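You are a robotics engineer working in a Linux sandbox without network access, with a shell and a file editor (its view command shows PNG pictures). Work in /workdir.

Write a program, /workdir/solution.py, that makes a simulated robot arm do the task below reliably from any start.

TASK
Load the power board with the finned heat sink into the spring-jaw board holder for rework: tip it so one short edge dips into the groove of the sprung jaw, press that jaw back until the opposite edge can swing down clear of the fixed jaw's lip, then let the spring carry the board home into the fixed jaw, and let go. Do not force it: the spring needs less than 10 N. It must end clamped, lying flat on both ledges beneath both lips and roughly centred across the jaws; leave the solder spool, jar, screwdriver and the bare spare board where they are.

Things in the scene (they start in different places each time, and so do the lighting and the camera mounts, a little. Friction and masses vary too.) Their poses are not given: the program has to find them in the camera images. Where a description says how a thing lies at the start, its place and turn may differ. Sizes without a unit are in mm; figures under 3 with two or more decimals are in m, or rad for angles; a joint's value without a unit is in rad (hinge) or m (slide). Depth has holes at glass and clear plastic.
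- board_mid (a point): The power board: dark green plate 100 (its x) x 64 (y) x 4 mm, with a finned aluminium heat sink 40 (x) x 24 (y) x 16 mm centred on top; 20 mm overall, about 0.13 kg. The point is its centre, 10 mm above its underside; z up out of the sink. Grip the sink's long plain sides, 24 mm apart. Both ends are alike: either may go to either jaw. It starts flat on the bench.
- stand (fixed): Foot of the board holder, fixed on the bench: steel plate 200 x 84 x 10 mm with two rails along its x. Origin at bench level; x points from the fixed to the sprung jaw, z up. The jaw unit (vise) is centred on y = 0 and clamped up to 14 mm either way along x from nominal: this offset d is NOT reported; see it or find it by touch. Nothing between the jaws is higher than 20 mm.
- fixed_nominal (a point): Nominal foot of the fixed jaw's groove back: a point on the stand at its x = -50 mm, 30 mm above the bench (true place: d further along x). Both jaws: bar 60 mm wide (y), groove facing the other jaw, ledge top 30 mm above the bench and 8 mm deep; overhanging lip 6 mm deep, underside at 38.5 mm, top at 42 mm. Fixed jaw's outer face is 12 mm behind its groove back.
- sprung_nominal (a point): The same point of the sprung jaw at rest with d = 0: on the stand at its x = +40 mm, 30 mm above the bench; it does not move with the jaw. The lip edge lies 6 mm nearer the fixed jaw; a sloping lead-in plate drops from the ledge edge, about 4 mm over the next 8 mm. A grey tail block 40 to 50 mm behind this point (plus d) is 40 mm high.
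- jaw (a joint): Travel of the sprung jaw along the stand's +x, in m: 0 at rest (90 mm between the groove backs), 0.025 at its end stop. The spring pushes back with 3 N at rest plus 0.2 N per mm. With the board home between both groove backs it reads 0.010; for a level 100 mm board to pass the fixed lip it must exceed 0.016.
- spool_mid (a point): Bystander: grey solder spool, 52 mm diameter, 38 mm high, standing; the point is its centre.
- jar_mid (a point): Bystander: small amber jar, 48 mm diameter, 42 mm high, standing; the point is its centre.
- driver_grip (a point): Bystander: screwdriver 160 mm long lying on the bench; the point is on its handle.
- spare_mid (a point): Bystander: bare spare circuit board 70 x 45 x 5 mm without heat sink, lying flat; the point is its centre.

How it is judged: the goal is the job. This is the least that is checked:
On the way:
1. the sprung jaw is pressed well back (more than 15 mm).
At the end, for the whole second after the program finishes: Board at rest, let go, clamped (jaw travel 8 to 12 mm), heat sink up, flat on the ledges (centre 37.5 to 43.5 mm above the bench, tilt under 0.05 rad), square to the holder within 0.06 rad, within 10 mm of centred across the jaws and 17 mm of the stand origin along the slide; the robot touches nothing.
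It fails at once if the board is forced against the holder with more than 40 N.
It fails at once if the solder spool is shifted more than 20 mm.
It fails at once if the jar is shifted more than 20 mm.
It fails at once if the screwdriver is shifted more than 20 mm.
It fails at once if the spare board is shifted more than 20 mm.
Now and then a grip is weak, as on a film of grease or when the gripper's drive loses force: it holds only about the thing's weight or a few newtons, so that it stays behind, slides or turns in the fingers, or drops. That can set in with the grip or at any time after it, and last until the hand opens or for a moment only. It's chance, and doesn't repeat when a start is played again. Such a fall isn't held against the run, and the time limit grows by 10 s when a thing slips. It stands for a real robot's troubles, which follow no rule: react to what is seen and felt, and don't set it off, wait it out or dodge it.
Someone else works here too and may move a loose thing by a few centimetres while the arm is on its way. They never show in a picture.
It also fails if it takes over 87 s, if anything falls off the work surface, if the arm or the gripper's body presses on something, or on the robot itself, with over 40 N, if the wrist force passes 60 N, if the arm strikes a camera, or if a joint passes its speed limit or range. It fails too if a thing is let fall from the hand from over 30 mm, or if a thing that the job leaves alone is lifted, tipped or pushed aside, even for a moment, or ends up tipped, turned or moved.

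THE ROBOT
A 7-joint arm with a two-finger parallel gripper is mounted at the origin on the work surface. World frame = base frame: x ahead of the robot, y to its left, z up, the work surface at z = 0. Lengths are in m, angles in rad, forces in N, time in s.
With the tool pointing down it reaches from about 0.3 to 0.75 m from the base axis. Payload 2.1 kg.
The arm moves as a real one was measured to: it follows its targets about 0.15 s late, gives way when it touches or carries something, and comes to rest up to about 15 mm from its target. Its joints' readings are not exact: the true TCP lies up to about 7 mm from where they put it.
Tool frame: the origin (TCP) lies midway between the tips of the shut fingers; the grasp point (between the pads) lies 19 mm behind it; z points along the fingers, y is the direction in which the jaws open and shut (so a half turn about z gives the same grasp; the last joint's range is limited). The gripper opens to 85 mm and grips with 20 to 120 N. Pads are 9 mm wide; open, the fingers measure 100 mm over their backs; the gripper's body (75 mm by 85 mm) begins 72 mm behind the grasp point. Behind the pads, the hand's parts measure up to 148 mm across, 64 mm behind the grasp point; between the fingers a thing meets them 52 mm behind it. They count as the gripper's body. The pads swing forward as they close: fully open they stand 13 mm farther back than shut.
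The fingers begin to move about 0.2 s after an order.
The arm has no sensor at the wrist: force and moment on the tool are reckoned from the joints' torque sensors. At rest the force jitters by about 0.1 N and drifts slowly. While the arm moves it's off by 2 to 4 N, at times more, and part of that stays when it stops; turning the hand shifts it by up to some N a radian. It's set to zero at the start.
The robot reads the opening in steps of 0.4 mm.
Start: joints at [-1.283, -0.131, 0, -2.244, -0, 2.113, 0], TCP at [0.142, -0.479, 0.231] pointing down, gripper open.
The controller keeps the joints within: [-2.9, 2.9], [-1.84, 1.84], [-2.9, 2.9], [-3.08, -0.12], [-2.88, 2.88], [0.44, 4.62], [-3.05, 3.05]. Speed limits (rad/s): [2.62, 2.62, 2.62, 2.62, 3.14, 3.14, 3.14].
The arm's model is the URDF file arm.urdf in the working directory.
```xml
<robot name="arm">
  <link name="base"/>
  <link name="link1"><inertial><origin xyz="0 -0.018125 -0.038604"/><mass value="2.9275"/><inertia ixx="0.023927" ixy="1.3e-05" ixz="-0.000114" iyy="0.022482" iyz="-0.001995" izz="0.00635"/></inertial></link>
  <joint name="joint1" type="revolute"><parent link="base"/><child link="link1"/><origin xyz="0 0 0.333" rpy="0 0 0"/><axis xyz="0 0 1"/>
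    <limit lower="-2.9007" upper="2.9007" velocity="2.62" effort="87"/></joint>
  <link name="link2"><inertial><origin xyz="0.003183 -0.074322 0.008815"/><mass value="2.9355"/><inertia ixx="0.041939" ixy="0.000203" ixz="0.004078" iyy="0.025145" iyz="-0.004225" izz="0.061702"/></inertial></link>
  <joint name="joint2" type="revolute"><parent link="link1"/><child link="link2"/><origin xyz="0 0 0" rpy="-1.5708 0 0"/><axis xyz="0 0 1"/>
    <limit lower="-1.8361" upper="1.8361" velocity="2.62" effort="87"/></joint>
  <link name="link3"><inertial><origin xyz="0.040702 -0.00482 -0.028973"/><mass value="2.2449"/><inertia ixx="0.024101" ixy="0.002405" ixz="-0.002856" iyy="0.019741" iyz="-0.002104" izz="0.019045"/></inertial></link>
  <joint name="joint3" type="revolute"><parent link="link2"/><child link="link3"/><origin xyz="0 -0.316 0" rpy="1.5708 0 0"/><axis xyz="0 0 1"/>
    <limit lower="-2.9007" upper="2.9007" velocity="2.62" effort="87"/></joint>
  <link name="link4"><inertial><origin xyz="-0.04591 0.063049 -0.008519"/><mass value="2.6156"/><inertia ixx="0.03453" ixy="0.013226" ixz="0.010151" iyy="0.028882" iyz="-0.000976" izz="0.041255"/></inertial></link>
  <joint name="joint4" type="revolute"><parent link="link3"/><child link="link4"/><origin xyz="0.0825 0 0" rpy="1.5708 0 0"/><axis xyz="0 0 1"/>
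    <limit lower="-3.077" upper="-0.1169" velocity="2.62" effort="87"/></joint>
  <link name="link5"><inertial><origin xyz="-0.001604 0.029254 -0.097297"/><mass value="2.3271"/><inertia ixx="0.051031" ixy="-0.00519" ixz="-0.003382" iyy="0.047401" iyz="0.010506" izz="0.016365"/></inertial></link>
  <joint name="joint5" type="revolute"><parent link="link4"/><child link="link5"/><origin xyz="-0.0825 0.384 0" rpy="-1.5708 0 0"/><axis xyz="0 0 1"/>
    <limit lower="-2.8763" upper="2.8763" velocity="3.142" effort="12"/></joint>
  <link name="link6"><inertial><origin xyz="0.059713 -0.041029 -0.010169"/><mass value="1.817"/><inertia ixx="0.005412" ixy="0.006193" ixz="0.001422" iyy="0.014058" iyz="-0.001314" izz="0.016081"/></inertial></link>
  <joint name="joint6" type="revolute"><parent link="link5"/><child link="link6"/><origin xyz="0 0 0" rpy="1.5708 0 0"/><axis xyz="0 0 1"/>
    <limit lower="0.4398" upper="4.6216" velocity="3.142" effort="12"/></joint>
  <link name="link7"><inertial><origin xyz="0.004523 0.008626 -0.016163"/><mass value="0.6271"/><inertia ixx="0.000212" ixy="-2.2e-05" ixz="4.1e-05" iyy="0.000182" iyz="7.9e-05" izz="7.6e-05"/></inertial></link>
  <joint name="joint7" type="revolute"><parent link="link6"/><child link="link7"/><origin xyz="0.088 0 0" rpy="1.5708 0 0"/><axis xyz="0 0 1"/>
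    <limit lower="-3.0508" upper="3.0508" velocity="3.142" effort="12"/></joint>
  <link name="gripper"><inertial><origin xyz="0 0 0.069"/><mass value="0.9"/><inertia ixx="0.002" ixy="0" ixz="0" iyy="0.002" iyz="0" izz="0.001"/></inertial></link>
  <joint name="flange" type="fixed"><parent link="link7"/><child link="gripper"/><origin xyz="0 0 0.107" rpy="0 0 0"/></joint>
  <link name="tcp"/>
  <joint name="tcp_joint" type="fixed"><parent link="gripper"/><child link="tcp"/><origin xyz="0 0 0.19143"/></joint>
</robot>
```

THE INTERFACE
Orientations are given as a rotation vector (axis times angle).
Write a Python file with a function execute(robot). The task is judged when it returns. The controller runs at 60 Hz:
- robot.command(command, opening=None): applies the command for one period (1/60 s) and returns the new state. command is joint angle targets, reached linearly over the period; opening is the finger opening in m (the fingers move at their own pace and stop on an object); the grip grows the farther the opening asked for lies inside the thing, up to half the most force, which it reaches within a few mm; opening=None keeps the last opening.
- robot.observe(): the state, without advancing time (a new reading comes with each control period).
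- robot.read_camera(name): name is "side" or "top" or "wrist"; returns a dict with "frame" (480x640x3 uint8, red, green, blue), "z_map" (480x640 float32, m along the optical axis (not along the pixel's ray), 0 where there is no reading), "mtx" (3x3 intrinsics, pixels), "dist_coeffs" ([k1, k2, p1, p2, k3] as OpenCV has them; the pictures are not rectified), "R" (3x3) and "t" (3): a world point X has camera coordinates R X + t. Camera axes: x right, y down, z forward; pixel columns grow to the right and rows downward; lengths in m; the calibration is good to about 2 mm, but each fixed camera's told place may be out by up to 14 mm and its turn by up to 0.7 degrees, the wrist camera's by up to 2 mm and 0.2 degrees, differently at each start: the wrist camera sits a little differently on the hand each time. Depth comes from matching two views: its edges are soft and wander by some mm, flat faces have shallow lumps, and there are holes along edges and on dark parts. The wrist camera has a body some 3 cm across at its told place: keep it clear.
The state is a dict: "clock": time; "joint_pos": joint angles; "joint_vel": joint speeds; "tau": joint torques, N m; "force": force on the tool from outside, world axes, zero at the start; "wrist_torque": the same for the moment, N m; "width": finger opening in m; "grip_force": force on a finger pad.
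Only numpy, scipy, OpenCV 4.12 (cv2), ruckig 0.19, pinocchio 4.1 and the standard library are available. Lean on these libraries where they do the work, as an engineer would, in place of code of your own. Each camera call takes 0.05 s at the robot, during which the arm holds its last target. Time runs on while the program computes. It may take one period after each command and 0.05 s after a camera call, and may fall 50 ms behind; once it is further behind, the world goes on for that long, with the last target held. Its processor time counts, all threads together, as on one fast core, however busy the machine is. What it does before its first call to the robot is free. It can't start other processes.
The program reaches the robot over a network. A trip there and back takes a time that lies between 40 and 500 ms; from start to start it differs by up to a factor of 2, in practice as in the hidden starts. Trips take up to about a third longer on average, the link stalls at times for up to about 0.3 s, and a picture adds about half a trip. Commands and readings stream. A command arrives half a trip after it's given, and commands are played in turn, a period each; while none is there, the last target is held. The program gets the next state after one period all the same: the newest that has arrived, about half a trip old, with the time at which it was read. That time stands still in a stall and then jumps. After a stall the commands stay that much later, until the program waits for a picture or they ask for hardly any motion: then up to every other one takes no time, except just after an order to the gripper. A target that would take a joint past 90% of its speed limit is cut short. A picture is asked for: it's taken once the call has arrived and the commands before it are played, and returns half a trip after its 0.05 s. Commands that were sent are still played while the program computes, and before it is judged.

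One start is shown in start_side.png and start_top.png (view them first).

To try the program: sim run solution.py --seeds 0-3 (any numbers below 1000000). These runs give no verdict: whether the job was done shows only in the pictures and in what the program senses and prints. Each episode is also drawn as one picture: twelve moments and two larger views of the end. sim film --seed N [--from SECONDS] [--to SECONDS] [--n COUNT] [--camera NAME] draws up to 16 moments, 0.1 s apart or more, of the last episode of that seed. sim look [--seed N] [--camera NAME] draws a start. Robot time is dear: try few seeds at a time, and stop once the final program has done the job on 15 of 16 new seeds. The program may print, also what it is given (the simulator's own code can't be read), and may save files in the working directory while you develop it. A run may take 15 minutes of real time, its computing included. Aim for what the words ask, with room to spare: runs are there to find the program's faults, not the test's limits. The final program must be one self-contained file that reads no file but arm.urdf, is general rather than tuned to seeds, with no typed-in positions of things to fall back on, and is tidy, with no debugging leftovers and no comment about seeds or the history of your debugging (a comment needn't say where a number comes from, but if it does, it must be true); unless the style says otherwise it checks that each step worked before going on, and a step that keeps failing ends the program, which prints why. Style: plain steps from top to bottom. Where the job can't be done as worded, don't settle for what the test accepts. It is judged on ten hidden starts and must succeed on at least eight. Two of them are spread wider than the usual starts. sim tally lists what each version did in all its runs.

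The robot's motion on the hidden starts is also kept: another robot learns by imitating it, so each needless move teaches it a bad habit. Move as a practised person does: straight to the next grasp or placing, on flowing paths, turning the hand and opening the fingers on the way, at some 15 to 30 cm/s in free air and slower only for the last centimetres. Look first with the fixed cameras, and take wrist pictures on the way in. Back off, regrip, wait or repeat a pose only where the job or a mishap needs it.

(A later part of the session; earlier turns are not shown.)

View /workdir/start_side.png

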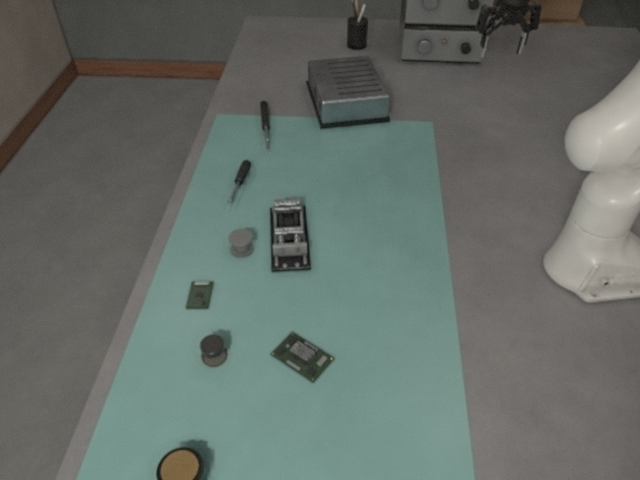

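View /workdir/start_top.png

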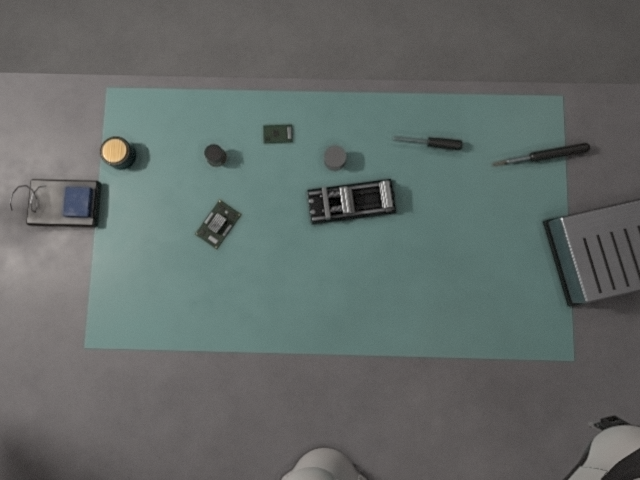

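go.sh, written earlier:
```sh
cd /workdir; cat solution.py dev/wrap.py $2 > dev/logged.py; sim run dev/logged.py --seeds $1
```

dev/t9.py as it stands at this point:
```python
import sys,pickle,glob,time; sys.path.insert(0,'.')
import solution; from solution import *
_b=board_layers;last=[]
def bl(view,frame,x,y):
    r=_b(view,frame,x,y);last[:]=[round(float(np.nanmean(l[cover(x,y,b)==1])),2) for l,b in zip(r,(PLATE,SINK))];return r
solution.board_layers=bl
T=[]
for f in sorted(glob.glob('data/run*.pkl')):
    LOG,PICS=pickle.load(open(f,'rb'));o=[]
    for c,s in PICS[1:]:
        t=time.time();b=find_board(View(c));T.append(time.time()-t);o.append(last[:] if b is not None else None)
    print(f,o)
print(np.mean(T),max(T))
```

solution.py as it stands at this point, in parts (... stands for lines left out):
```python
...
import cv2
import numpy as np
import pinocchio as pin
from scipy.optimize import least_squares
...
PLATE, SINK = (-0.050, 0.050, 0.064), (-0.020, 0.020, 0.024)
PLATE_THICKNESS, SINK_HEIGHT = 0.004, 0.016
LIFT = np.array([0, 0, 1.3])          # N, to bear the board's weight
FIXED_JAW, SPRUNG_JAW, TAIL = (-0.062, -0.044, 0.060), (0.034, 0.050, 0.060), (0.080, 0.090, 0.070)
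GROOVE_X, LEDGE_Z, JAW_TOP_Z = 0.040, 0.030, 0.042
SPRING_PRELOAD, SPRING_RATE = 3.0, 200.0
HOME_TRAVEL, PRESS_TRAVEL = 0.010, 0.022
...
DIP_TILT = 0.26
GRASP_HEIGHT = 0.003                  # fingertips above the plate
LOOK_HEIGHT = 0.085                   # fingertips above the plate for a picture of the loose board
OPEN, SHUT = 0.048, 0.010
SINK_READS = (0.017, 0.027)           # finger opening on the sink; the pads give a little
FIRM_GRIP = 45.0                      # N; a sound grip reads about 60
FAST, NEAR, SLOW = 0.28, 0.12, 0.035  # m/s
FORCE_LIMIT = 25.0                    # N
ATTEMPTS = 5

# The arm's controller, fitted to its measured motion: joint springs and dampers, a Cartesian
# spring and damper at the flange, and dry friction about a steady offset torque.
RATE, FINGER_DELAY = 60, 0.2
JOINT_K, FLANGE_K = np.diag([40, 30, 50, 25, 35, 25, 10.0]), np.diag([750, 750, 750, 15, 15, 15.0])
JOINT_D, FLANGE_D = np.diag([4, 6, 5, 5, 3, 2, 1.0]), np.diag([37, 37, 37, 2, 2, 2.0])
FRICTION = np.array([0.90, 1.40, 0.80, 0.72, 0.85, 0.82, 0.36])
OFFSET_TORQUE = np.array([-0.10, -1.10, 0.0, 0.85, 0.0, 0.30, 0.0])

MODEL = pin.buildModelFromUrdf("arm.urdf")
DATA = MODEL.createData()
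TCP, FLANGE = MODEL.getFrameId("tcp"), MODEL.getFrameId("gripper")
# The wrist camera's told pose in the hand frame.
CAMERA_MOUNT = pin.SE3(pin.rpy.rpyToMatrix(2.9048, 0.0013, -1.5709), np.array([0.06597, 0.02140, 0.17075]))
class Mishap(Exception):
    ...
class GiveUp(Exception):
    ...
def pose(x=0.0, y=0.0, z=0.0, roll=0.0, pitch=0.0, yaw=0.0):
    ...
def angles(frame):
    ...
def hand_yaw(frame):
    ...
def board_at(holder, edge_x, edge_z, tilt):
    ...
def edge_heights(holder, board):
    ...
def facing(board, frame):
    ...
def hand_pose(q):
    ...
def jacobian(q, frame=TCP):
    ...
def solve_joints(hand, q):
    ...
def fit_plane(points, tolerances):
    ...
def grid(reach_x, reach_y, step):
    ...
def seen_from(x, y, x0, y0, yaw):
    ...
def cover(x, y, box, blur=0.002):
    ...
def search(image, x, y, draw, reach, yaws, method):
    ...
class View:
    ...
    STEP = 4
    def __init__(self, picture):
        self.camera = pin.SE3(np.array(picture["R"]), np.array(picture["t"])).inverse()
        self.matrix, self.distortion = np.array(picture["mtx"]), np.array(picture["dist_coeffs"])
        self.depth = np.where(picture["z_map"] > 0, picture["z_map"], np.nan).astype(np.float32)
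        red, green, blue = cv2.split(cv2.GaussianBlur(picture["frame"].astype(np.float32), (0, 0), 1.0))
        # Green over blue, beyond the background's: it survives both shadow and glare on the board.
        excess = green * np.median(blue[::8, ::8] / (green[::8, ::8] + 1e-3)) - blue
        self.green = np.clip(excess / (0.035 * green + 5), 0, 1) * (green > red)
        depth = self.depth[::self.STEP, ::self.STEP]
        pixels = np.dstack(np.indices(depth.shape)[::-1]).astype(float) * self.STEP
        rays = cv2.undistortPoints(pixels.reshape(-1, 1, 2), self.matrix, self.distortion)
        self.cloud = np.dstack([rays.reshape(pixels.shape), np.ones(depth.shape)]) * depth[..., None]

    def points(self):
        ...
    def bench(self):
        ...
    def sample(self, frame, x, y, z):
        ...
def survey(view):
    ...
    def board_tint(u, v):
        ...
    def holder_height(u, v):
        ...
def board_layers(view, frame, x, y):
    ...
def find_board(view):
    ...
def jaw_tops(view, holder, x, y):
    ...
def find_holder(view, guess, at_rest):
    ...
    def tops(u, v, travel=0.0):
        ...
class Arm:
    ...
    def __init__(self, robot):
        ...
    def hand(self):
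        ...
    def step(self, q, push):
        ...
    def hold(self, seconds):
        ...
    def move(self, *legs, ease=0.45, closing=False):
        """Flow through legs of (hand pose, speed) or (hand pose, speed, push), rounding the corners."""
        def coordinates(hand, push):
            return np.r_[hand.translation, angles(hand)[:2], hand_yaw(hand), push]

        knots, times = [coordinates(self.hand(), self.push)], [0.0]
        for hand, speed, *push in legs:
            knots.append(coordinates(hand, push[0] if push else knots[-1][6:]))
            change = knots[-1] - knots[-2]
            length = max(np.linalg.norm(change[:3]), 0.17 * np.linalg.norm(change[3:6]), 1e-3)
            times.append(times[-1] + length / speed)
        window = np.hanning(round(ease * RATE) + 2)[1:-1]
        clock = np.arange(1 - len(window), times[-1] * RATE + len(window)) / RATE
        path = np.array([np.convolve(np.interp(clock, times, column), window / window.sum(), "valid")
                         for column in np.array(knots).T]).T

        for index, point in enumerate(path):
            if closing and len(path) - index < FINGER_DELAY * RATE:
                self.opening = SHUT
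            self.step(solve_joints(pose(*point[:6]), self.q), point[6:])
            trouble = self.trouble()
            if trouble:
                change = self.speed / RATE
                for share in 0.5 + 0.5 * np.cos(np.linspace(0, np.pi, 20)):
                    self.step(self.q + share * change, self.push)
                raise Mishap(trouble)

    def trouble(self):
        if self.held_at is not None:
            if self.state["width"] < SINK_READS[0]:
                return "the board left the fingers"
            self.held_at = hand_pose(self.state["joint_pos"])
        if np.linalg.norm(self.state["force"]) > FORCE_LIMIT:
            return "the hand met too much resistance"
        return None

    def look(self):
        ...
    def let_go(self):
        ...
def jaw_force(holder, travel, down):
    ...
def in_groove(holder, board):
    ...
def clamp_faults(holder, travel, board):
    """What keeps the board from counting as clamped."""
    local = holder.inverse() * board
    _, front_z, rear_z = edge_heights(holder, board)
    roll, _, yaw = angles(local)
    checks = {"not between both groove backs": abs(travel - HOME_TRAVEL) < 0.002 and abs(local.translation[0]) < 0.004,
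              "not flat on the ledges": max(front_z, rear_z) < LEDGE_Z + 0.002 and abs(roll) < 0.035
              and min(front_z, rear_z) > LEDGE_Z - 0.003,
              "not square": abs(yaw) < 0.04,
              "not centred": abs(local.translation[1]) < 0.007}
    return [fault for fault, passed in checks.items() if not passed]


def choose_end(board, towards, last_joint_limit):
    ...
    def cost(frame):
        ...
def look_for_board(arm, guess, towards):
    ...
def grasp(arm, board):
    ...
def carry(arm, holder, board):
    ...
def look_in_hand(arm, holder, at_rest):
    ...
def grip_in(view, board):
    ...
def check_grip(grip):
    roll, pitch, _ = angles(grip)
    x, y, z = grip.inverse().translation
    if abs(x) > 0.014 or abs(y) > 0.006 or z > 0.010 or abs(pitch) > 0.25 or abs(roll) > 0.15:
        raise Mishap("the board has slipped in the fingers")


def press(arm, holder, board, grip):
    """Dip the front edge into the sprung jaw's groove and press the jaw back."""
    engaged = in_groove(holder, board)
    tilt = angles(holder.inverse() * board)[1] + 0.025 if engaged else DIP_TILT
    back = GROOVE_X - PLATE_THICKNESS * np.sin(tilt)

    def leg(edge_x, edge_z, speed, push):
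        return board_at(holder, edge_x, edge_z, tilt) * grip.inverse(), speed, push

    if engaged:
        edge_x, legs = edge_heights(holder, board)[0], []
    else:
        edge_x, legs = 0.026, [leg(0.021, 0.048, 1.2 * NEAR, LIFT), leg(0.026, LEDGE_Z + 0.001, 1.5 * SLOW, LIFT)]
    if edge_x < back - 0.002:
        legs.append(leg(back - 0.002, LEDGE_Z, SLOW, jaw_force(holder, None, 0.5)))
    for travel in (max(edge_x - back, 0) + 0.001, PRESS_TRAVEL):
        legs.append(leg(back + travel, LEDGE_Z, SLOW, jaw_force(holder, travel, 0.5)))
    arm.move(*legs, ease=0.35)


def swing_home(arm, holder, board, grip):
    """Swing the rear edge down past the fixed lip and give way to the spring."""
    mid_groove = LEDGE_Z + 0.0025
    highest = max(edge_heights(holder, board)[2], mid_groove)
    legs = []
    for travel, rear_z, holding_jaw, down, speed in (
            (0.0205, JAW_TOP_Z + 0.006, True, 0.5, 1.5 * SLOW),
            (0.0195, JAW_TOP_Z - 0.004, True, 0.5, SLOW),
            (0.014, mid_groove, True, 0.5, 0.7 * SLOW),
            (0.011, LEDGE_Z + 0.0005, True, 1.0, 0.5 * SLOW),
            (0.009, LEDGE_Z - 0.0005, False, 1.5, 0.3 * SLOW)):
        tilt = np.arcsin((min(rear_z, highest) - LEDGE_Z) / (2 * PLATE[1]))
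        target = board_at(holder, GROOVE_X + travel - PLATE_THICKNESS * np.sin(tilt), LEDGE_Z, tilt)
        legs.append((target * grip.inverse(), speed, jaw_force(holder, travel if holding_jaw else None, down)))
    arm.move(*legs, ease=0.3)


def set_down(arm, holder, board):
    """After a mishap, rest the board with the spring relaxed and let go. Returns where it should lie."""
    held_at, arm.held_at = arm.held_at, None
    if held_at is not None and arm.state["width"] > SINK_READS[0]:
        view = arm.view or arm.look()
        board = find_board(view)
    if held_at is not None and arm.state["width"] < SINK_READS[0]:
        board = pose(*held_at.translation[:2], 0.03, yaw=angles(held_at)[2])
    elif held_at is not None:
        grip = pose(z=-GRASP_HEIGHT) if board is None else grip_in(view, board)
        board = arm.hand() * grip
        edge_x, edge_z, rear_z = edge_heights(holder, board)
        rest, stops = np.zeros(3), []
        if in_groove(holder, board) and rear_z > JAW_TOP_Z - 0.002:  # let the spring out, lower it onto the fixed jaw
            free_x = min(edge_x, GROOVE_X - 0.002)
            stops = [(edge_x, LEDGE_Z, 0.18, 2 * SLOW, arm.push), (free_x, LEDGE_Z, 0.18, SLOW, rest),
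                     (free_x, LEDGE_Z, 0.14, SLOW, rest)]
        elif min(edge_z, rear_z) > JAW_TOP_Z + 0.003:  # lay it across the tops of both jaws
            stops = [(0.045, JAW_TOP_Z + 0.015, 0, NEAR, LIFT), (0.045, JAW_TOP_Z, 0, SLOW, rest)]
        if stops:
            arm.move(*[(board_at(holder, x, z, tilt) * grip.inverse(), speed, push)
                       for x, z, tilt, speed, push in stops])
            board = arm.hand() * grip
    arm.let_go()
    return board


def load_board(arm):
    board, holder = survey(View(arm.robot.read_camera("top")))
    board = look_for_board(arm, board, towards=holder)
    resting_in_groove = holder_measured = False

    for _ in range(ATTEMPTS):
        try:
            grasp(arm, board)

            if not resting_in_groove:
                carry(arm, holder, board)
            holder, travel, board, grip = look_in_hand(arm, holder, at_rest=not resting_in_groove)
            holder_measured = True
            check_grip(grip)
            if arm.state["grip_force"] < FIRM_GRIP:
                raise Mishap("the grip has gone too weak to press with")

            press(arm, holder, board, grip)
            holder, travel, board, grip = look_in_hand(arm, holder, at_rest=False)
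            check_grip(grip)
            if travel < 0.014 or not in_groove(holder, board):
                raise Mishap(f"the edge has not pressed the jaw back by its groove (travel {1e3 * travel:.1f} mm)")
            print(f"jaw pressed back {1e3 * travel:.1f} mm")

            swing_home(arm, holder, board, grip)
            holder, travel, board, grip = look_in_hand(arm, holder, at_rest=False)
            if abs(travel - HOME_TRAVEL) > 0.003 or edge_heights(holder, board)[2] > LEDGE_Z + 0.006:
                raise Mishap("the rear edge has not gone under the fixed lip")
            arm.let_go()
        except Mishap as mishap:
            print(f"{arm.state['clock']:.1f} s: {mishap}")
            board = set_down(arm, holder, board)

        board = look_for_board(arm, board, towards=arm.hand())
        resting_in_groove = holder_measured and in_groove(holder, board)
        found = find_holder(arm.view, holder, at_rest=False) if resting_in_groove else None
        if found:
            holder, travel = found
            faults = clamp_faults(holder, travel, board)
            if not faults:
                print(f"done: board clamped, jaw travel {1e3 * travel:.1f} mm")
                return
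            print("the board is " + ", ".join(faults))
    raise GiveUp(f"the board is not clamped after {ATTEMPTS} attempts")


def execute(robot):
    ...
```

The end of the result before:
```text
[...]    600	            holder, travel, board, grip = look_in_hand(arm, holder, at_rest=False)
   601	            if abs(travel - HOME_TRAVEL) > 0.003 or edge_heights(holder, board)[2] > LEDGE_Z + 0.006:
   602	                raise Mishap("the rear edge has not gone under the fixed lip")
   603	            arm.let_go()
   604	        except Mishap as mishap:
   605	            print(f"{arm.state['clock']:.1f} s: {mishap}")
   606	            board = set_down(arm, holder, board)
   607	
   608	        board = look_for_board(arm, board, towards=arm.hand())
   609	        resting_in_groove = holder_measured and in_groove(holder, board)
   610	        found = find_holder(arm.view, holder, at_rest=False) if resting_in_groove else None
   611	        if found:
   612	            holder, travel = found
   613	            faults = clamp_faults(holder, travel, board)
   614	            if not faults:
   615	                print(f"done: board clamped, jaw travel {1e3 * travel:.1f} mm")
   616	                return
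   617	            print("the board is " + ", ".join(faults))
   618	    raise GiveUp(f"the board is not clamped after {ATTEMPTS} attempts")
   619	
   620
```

```bash
cd /workdir; python3 - <<'E'
exec(open('dev/ed.py').read())
rep("* (green > red)","* (green > 0.92 * red)")
rep('''# The arm's controller, fitted to its measured motion: joint springs and dampers, a Cartesian
# spring and damper at the flange, and dry friction about a steady offset torque.
RATE, FINGER_DELAY = 60, 0.2
''','''RATE, FINGER_DELAY = 60, 0.2
# A model of the arm: joint springs and dampers, a Cartesian spring and damper at the flange,
# and dry friction about a steady offset torque.
''')
rep('''        for index, point in enumerate(path):
''','''        force_limit = max(FORCE_LIMIT, np.linalg.norm(self.state["force"]) + 8)  # backing off stays possible
        for index, point in enumerate(path):
''')
rep("self.trouble()","self.trouble(force_limit)")
rep("def trouble(self):","def trouble(self, force_limit):")
rep('''["force"]) > FORCE_LIMIT''','''["force"]) > force_limit''')
rep('''        """Flow through legs of (hand pose, speed) or (hand pose, speed, push), rounding the corners."""
''','''        """Flow through legs of (hand pose, speed) or (hand pose, speed, push).

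        Starts, stops and corners are rounded over `ease` seconds. With `closing`, the fingers
        are ordered shut so that they begin to move as the hand arrives.
        """
''')
a=s.index("def set_down");b=s.index("def load_board")
rep(s[a:b],'''def set_down(arm, holder, board):
    """After a mishap, rest the board with the spring relaxed and let go. Returns where it should lie."""
    held_at, arm.held_at = arm.held_at, None
    if held_at is None:
        arm.let_go()
        return board
    if arm.state["width"] < SINK_READS[0]:
        arm.opening, arm.push = OPEN, np.zeros(3)
        return pose(*held_at.translation[:2], LEDGE_Z, yaw=angles(held_at)[2])

    view = arm.view or arm.look()
    board = find_board(view)
    grip = pose(z=-GRASP_HEIGHT) if board is None else grip_in(view, board)
    board = arm.hand() * grip
    edge_x, edge_z, rear_z = edge_heights(holder, board)

    def leg(x, z, tilt, speed, push=np.zeros(3)):
        return board_at(holder, x, z, tilt) * grip.inverse(), speed, push

    if in_groove(holder, board) and rear_z > JAW_TOP_Z - 0.002:
        # Let the spring out, then lower the rear edge onto the fixed jaw.
        free_x = min(edge_x, GROOVE_X - 0.002)
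        arm.move(leg(edge_x, LEDGE_Z, 0.18, 2 * SLOW, arm.push), leg(free_x, LEDGE_Z, 0.18, SLOW),
                 leg(free_x, LEDGE_Z, 0.14, SLOW))
    elif min(edge_z, rear_z) > JAW_TOP_Z + 0.003:
        # Lay it across the tops of both jaws.
        arm.move(leg(0.045, JAW_TOP_Z + 0.015, 0, NEAR, LIFT), leg(0.045, JAW_TOP_Z, 0, SLOW))
    arm.let_go()
    return arm.hand() * grip


''')
a=s.index("    checks = {");b=s.index("    return [fault for")
rep(s[a:b],'''    checks = {
        "not between both groove backs": abs(travel - HOME_TRAVEL) < 0.002 and abs(local.translation[0]) < 0.004,
        "not flat on the ledges": max(abs(front_z - LEDGE_Z), abs(rear_z - LEDGE_Z)) < 0.002 and abs(roll) < 0.035,
        "not square": abs(yaw) < 0.04,
        "not centred": abs(local.translation[1]) < 0.007,
    }
''')
rep('''    resting_in_groove = holder_measured = False

    for _ in range(ATTEMPTS):
        try:
            grasp(arm, board)

''','''    resting_in_groove = holder_measured = False

    for _ in range(ATTEMPTS):
        try:
            # Pick the board up and bring it to the holder.
            grasp(arm, board)
''')
rep('''            press(arm, holder, board, grip)
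''','''            # Dip it into the sprung jaw and press.
            press(arm, holder, board, grip)
''')
rep('''            swing_home(arm, holder, board, grip)
''','''            # Swing it down, let the spring bring it home, and let go.
            swing_home(arm, holder, board, grip)
''')
rep('''        board = look_for_board(arm, board, towards=arm.hand())
''','''        # Draw the hand away and see how the board lies.
        board = look_for_board(arm, board, towards=arm.hand())
''')
E
cat > dev/t10.py <<'E'
import sys,pickle,glob,time; sys.path.insert(0,'.')
import solution; from solution import *
_s=search;sc=[]
def se(*a):
    r=_s(*a);sc.append(r[0]);return r
solution.search=se
for gain in ([1,1,1],[.5,.5,.5],[1.6,1.6,1.6],[1.08,1,.88],[.92,1,1.1]):
    bs=[];dev=[];miss=0;n=0;tops=[]
    for f in sorted(glob.glob('data/run*.pkl'))[:12]:
        LOG,PICS=pickle.load(open(f,'rb'))
        G=lambda c:dict(c,frame=np.clip(c['frame']*np.array(gain),0,255).astype(np.uint8))
        b0=survey(View(PICS[0][0]))[0];sc.clear()
        try: b=survey(View(G(PICS[0][0])))[0];tops.append(np.linalg.norm(b.translation-b0.translation))
        except GiveUp as e: print(e)
        bs.append(sc[0])
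        for c,s in PICS[1:5]:
            a=find_board(View(c));b=find_board(View(G(c)));n+=1
            if b is None: miss+=1
            else: dev.append(np.linalg.norm(a.translation-b.translation)*1e3)
    print(gain,'top min score %.2f dev %.3f'%(min(bs),max(tops)),'wrist miss',miss,n,'max dev %.2f'%max(dev))
E
python3 dev/t10.py
cat > dev/fault2.py <<'E'
_sv=survey;_fb=find_board;_cf2=clamp_faults;C={'fb':0,'cf':0}
def survey(v):
    b,h=_sv(v);return b,h*pose(0.027,0.012,yaw=.05)
def find_board(v):
    b=_fb(v);C['fb']+=1
    return b*pose(0.004,0.020) if C['fb']==1 else b
def clamp_faults(*a):
    r=_cf2(*a);C['cf']+=1
    return ['test'] if C['cf']==1 else r
E
bash dev/go.sh 17 dev/fault2.py
```

```text
[1, 1, 1] top min score 0.80 dev 0.000 wrist miss 0 48 max dev 0.00
[0.5, 0.5, 0.5] top min score 0.79 dev 0.000 wrist miss 1 48 max dev 0.35
[1.6, 1.6, 1.6] top min score 0.80 dev 0.003 wrist miss 0 48 max dev 0.30
[1.08, 1, 0.88] top min score 0.81 dev 0.000 wrist miss 0 48 max dev 0.19
[0.92, 1, 1.1] top min score 0.81 dev 0.000 wrist miss 0 48 max dev 0.19
seed 17: ran (35.37 s, 1.0 s of it while the program computed)
  peaks (forces smoothed over 0.04 s; joint_speed as a share of its limit): {'wrist_N': 14.46, 'joint_speed': 0.3}
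  printed:
      5.0 look: track err -0.3 -1.1 -0.0 | -0.002 -0.000 -0.000  F [-1.8 -1.7  0.9] w 48.1 g 0
         board vs guess -9.2 20.4 4.8 | -0.003 0.015 0.006
    7.1 s: no firm grip on the sink (15 mm, 11 N)
      9.4 look: track err -0.1 0.3 1.4 | 0.001 0.002 -0.001  F [-0.7 -0.8  0. ] w 48.1 g 0
         board vs guess -6.7 11.2 0.1 | -0.000 0.002 -0.010
      14.8 look: track err 0.1 -0.1 -0.1 | 0.001 0.001 -0.002  F [ 0.9  0.6 -1.2] w 20.2 g 61
      16.5 look: track err 0.2 -0.2 -0.1 | 0.002 0.001 -0.000  F [ 0.5  0.4 -0.6] w 20.2 g 61
         holder shift -33.8 -24.8 5.6 | -0.009 0.012 -0.006  travel 0.0  edge [ 36.7 127.7 139.5] 
         board -12.5 23.7 137.6 | 0.014 0.118 0.004  grip 2.5 0.5 -4.7 | 0.003 -0.002 -0.000
      19.7 look: track err 1.0 -0.8 0.2 | -0.000 -0.001 -0.000  F [ 0.1 -6.4  0.8] w 20.2 g 61
         holder shift 3.4 -1.0 -0.7 | 0.002 -0.004 0.001  travel 19.5  edge [58.4 29.9 56.8] 
         board 11.4 0.4 47.2 | -0.002 0.273 -0.006  grip 2.4 0.6 -4.8 | 0.004 0.007 -0.005
    jaw pressed back 19.5 mm
      22.5 look: track err -1.1 1.5 0.6 | 0.003 0.003 -0.003  F [-0.3 -0.5  1.7] w 20.2 g 62
         holder shift -3.6 1.1 0.0 | -0.006 0.005 -0.002  travel 10.4  edge [51.6 30.3 30.2] 
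         board 1.6 0.1 34.3 | 0.006 -0.001 0.005  grip 2.7 0.4 -4.8 | 0.002 0.012 0.002
      24.9 look: track err 0.3 -0.5 -0.2 | 0.000 0.001 -0.001  F [1.5 0.  0.8] w 48.1 g 0
         board vs guess -1.6 -0.4 0.6 | -0.001 0.000 -0.001
         FINAL 1.3 0.4 34.5 | 0.004 -0.002 0.006 [51.3 30.6 30.4]
    the board is test
      27.6 look: track err 0.7 0.1 0.9 | -0.000 0.000 -0.001  F [0.9 2.  3.7] w 20.2 g 61
         holder shift 1.4 1.1 -0.4 | -0.000 -0.001 -0.004  travel 10.4  edge [51.5 30.3 30.3] 
         board 1.5 -0.2 34.3 | 0.003 -0.000 0.008  grip 1.0 0.4 -4.5 | -0.001 0.000 -0.001
      29.3 look: track err 0.9 -0.6 0.1 | 0.001 0.001 0.003  F [ 1.2 -6.4  1.1] w 20.2 g 61
         holder shift 1.2 -0.9 0.1 | 0.001 -0.001 0.006  travel 20.7  edge [61.4 30.  32.2] 
         board 11.5 0.3 35.1 | -0.000 0.022 -0.001  grip 0.7 0.4 -4.6 | -0.002 -0.005 0.001
    jaw pressed back 20.7 mm
      31.3 look: track err 1.2 0.7 0.4 | 0.002 0.001 0.002  F [1.3 0.9 2.1] w 20.2 g 61
         holder shift -1.2 0.7 -0.1 | -0.001 0.001 -0.006  travel 10.5  edge [51.6 30.4 30. ] 
         board 1.6 -0.0 34.2 | 0.002 -0.004 0.006  grip 1.0 0.4 -4.7 | -0.002 -0.003 -0.001
      33.7 look: track err 0.1 0.1 0.3 | 0.002 0.002 -0.001  F [ 1.  -0.   0.7] w 48.1 g 0
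         board vs guess -1.6 -0.4 0.7 | 0.001 0.005 0.001
         FINAL 1.3 0.0 34.5 | 0.003 0.001 0.010 [51.3 30.5 30.5]
    done: board clamped, jaw travel 10.3 mm
    key 84401
seed 17 drawn, picture: /workdir/pics/film_30_17.png
1 run
```

```bash
cd /workdir; python3 - <<'E'
exec(open('dev/ed.py').read())
rep("excess / (0.035 * green + 5)","excess / (0.035 * (green + np.median(green[::8, ::8])) + 1e-3)")
E
python3 dev/t10.py; sim run solution.py --seeds 100-107
```

```text
[1, 1, 1] top min score 0.80 dev 0.000 wrist miss 0 48 max dev 0.00
[0.5, 0.5, 0.5] top min score 0.80 dev 0.000 wrist miss 0 48 max dev 0.19
[1.6, 1.6, 1.6] top min score 0.80 dev 0.003 wrist miss 0 48 max dev 0.20
[1.08, 1, 0.88] top min score 0.81 dev 0.000 wrist miss 0 48 max dev 0.19
[0.92, 1, 1.1] top min score 0.81 dev 0.000 wrist miss 0 48 max dev 0.16
seed 100: ran (18.75 s, 0.49 s of it while the program computed)
  peaks (forces smoothed over 0.04 s; joint_speed as a share of its limit): {'wrist_N': 7.39, 'joint_speed': 0.48}
  printed:
    jaw pressed back 19.5 mm
    done: board clamped, jaw travel 9.9 mm
seed 101: ran (18.54 s, 0.51 s of it while the program computed)
  peaks (forces smoothed over 0.04 s; joint_speed as a share of its limit): {'wrist_N': 7.35, 'joint_speed': 0.29}
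  printed:
    jaw pressed back 19.9 mm
    done: board clamped, jaw travel 9.9 mm
seed 102: ran (17.93 s, 0.48 s of it while the program computed)
  peaks (forces smoothed over 0.04 s; joint_speed as a share of its limit): {'wrist_N': 7.32, 'joint_speed': 0.39}; upsets: ['board was moved 26 mm at 3.1 s']
  printed:
    jaw pressed back 20.0 mm
    done: board clamped, jaw travel 10.1 mm
seed 103: ran (26.27 s, 0.72 s of it while the program computed)
  peaks (forces smoothed over 0.04 s; joint_speed as a share of its limit): {'wrist_N': 7.93, 'joint_speed': 0.29}; upsets: ['board was moved 18 mm at 3.5 s']
  printed:
    10.0 s: the grip has gone too weak to press with
    jaw pressed back 19.2 mm
    done: board clamped, jaw travel 10.2 mm
seed 104: ran (20.13 s, 0.53 s of it while the program computed)
  peaks (forces smoothed over 0.04 s; joint_speed as a share of its limit): {'wrist_N': 7.32, 'joint_speed': 0.31}
  printed:
    jaw pressed back 20.0 mm
    done: board clamped, jaw travel 10.3 mm
seed 105: ran (19.4 s, 0.52 s of it while the program computed)
  peaks (forces smoothed over 0.04 s; joint_speed as a share of its limit): {'wrist_N': 7.53, 'joint_speed': 0.29}; upsets: ['board was moved 29 mm at 3.8 s']
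  printed:
    jaw pressed back 19.6 mm
    done: board clamped, jaw travel 10.1 mm
seed 106: ran (19.06 s, 0.53 s of it while the program computed)
  peaks (forces smoothed over 0.04 s; joint_speed as a share of its limit): {'wrist_N': 7.61, 'joint_speed': 0.37}
  printed:
    jaw pressed back 19.0 mm
    done: board clamped, jaw travel 10.2 mm
seed 107: ran (19.46 s, 0.52 s of it while the program computed)
  peaks (forces smoothed over 0.04 s; joint_speed as a share of its limit): {'wrist_N': 7.6, 'joint_speed': 0.38}
  printed:
    jaw pressed back 19.8 mm
    done: board clamped, jaw travel 10.0 mm
seed 100 drawn, picture: /workdir/pics/film_38_100.png
seed 101 drawn, picture: /workdir/pics/film_38_101.png
seed 102 drawn, picture: /workdir/pics/film_38_102.png
seed 103 drawn, picture: /workdir/pics/film_38_103.png
seed 104 drawn, picture: /workdir/pics/film_38_104.png
seed 105 drawn, picture: /workdir/pics/film_38_105.png
seed 106 drawn, picture: /workdir/pics/film_38_106.png
seed 107 drawn, picture: /workdir/pics/film_38_107.png
8 run
```

```bash
cd /workdir; sim run solution.py --seeds 108-115
```

```text
seed 108: ran (18.55 s, 0.51 s of it while the program computed)
  peaks (forces smoothed over 0.04 s; joint_speed as a share of its limit): {'wrist_N': 7.52, 'joint_speed': 0.34}; upsets: ['board was moved 27 mm at 3.3 s']
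  printed:
    jaw pressed back 19.5 mm
    done: board clamped, jaw travel 9.9 mm
seed 109: ran (19.93 s, 0.51 s of it while the program computed)
  peaks (forces smoothed over 0.04 s; joint_speed as a share of its limit): {'wrist_N': 7.48, 'joint_speed': 0.36}
  printed:
    jaw pressed back 19.4 mm
    done: board clamped, jaw travel 10.2 mm
seed 110: ran (18.47 s, 0.54 s of it while the program computed)
  peaks (forces smoothed over 0.04 s; joint_speed as a share of its limit): {'wrist_N': 7.52, 'joint_speed': 0.45}
  printed:
    jaw pressed back 20.0 mm
    done: board clamped, jaw travel 10.3 mm
seed 111: ran (18.24 s, 0.48 s of it while the program computed)
  peaks (forces smoothed over 0.04 s; joint_speed as a share of its limit): {'wrist_N': 7.66, 'joint_speed': 0.4}
  printed:
    jaw pressed back 19.1 mm
    done: board clamped, jaw travel 10.2 mm
seed 112: ran (19.38 s, 0.5 s of it while the program computed)
  peaks (forces smoothed over 0.04 s; joint_speed as a share of its limit): {'wrist_N': 7.34, 'joint_speed': 0.28}
  printed:
    jaw pressed back 20.5 mm
    done: board clamped, jaw travel 10.0 mm
seed 113: ran (19.55 s, 0.52 s of it while the program computed)
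  peaks (forces smoothed over 0.04 s; joint_speed as a share of its limit): {'wrist_N': 7.48, 'joint_speed': 0.36}
  printed:
    jaw pressed back 19.5 mm
    done: board clamped, jaw travel 10.0 mm
seed 114: ran (18.45 s, 0.49 s of it while the program computed)
  peaks (forces smoothed over 0.04 s; joint_speed as a share of its limit): {'wrist_N': 7.79, 'joint_speed': 0.45}
  printed:
    jaw pressed back 19.7 mm
    done: board clamped, jaw travel 10.1 mm
seed 115: ran (18.96 s, 0.51 s of it while the program computed)
  peaks (forces smoothed over 0.04 s; joint_speed as a share of its limit): {'wrist_N': 7.55, 'joint_speed': 0.33}
  printed:
    jaw pressed back 20.0 mm
    done: board clamped, jaw travel 9.9 mm
seed 108 drawn, picture: /workdir/pics/film_46_108.png
seed 109 drawn, picture: /workdir/pics/film_46_109.png
seed 110 drawn, picture: /workdir/pics/film_46_110.png
seed 111 drawn, picture: /workdir/pics/film_46_111.png
seed 112 drawn, picture: /workdir/pics/film_46_112.png
seed 113 drawn, picture: /workdir/pics/film_46_113.png
seed 114 drawn, picture: /workdir/pics/film_46_114.png
seed 115 drawn, picture: /workdir/pics/film_46_115.png
8 run
```

```bash
cd /workdir; python3 - <<'E'
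import cv2,glob,numpy as np
T=[]
for s in range(100,116):
    i=cv2.imread(glob.glob(f'pics/film_*_{s}.png')[0]);c=cv2.resize(i[700:1060,200:480],None,fx=1.1,fy=1.1);cv2.putText(c,str(s),(5,20),0,.7,(0,0,255),2);T.append(c)
T+=[T[0]*0]*2
cv2.imwrite('pics/ends.png',np.vstack([np.hstack(T[k:k+6]) for k in (0,6,12)]))
E
sim tally solution.py; awk 'length>120' solution.py; grep -n -i "seed\|debug\|open(" solution.py
```

View /workdir/pics/ends.png

View /workdir/pics/film_38_103.png

```text
versions 1-2: 10 runs
version 3, dev/probe2.py: 1 runs, on seeds 2; peak wrist force 1 N, highest fall 0 mm, largest shift of a thing to be left alone 0 mm
version 4, dev/logged.py: 2 runs, on seeds 0-1; peak wrist force 8 N, highest fall 0 mm, largest shift of a thing to be left alone 0 mm
version 5, dev/logged.py: 4 runs, on seeds 2-5; peak wrist force 8 N, highest fall 0 mm, largest shift of a thing to be left alone 0 mm
version 6, dev/logged.py: 6 runs, on seeds 4,6-10; peak wrist force 8 N, highest fall 0 mm, largest shift of a thing to be left alone 0 mm
version 7, dev/logged.py: 1 runs, on seeds 11; peak wrist force 7 N, highest fall 4 mm, largest shift of a thing to be left alone 0 mm
version 8, dev/logged.py: 1 runs, on seeds 12; peak wrist force 8 N, highest fall 3 mm, largest shift of a thing to be left alone 0 mm
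version 9, dev/logged.py: 1 runs, on seeds 13; peak wrist force 8 N, highest fall 0 mm, largest shift of a thing to be left alone 0 mm
version 10, dev/logged.py: 1 runs, on seeds 14; peak wrist force 7 N, highest fall 54 mm, largest shift of a thing to be left alone 0 mm
version 11, dev/logged.py: 1 runs, on seeds 15; peak wrist force 7 N, highest fall 28 mm, largest shift of a thing to be left alone 0 mm
version 12, dev/logged.py: 1 runs, on seeds 16; peak wrist force 7 N, highest fall 0 mm, largest shift of a thing to be left alone 0 mm
version 13, dev/logged.py: 1 runs, on seeds 17; peak wrist force 14 N, highest fall 0 mm, largest shift of a thing to be left alone 0 mm
version 14, solution.py as it stands: 16 runs, on seeds 100-115; peak wrist force 8 N, highest fall 0 mm, largest shift of a thing to be left alone 0 mm
        self.green = np.clip(excess / (0.035 * (green + np.median(green[::8, ::8])) + 1e-3), 0, 1) * (green > 0.92 * red)
```

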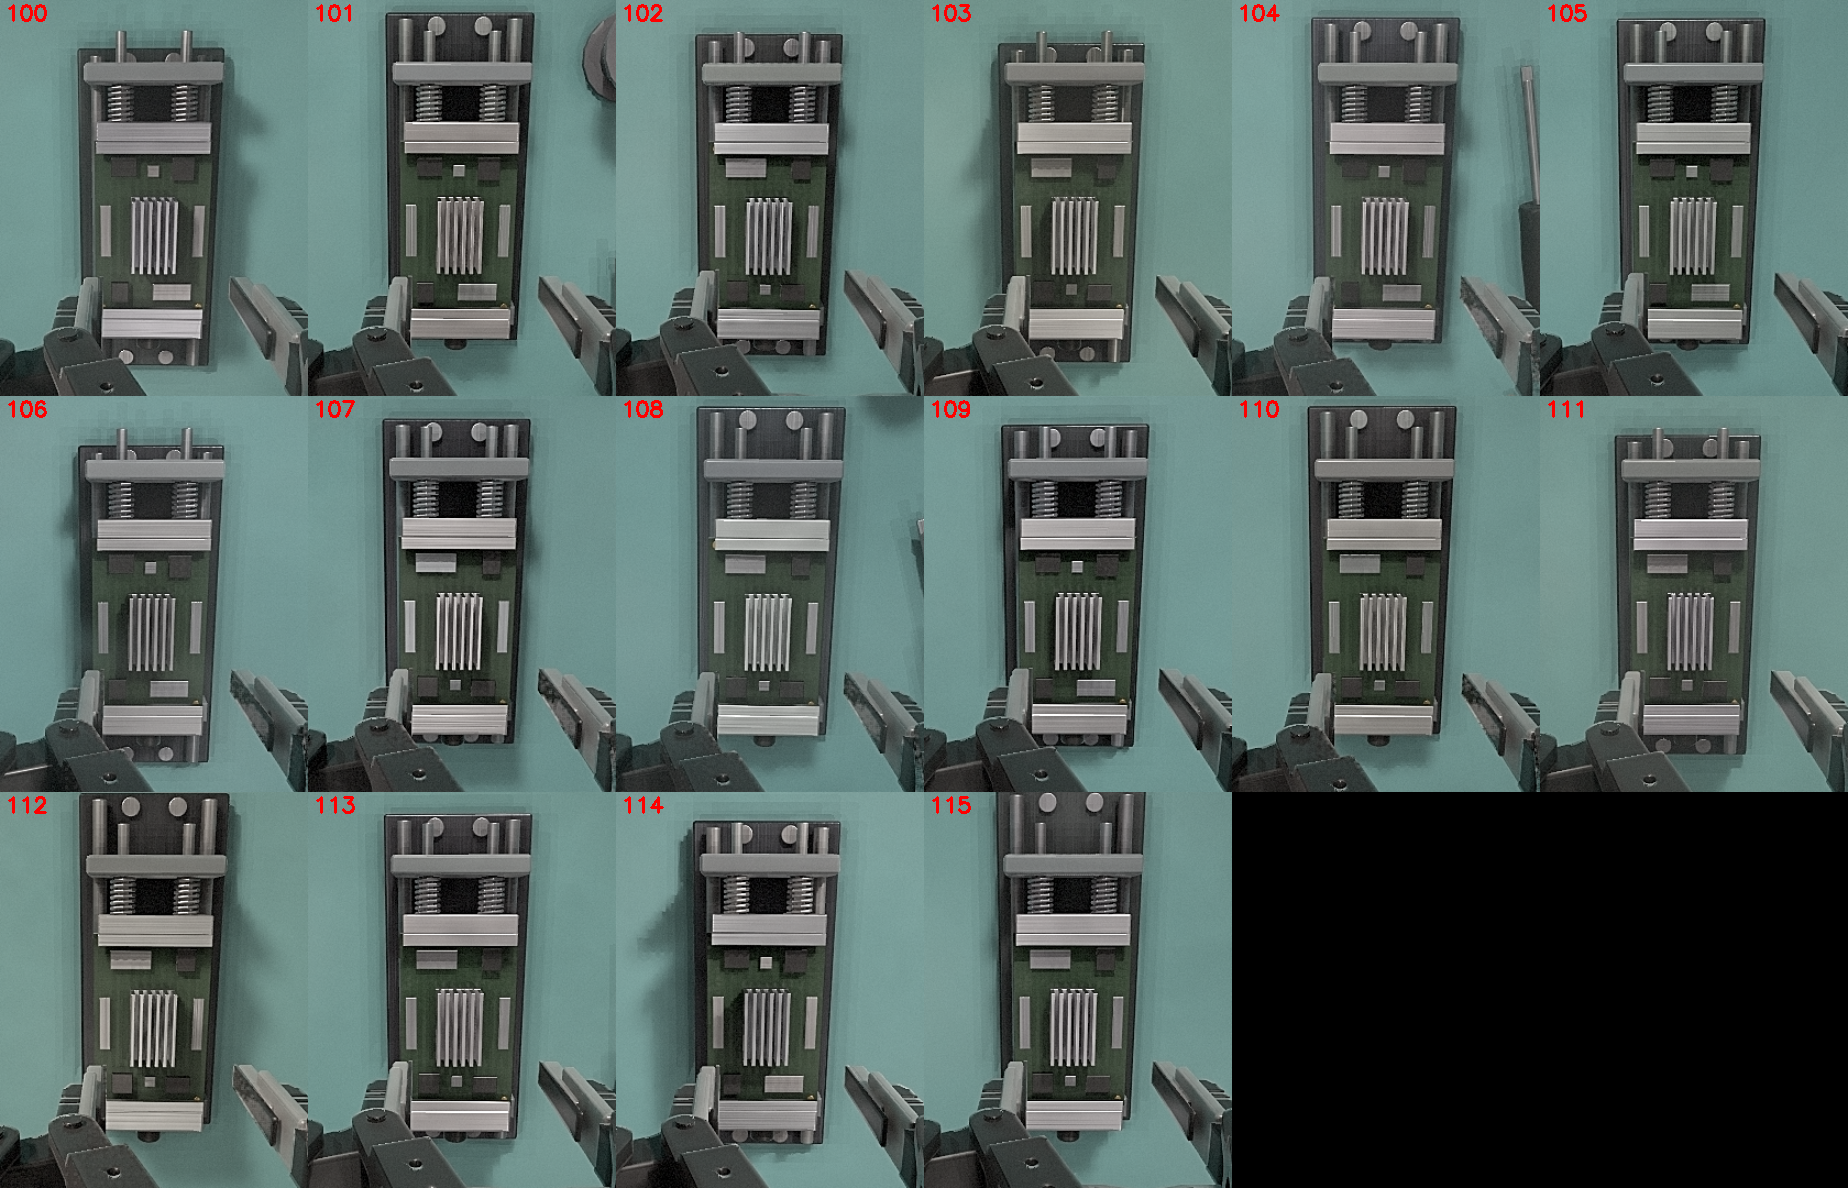

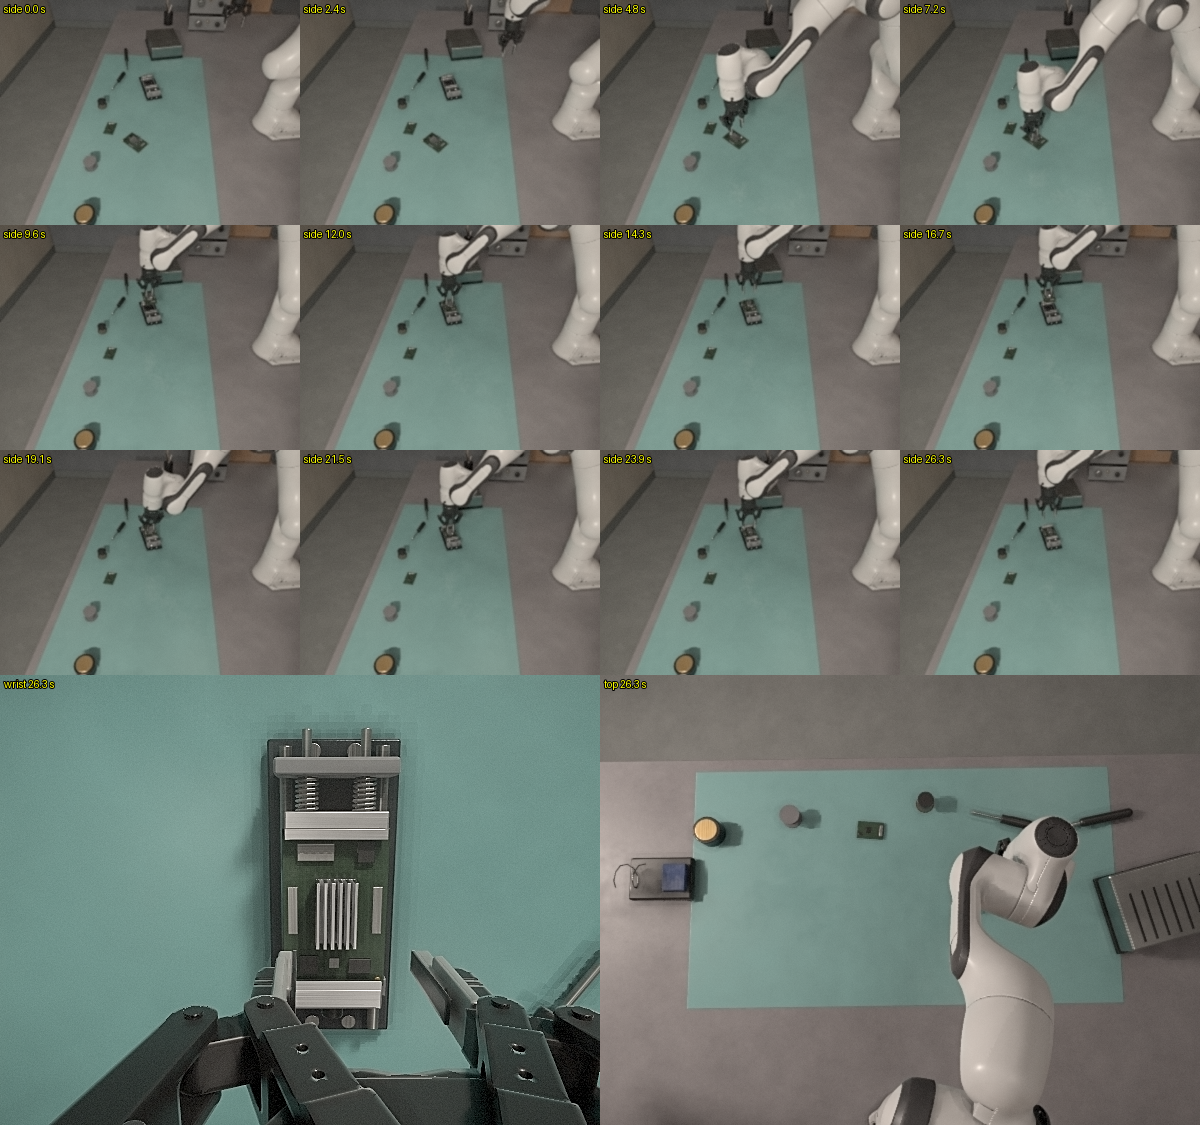

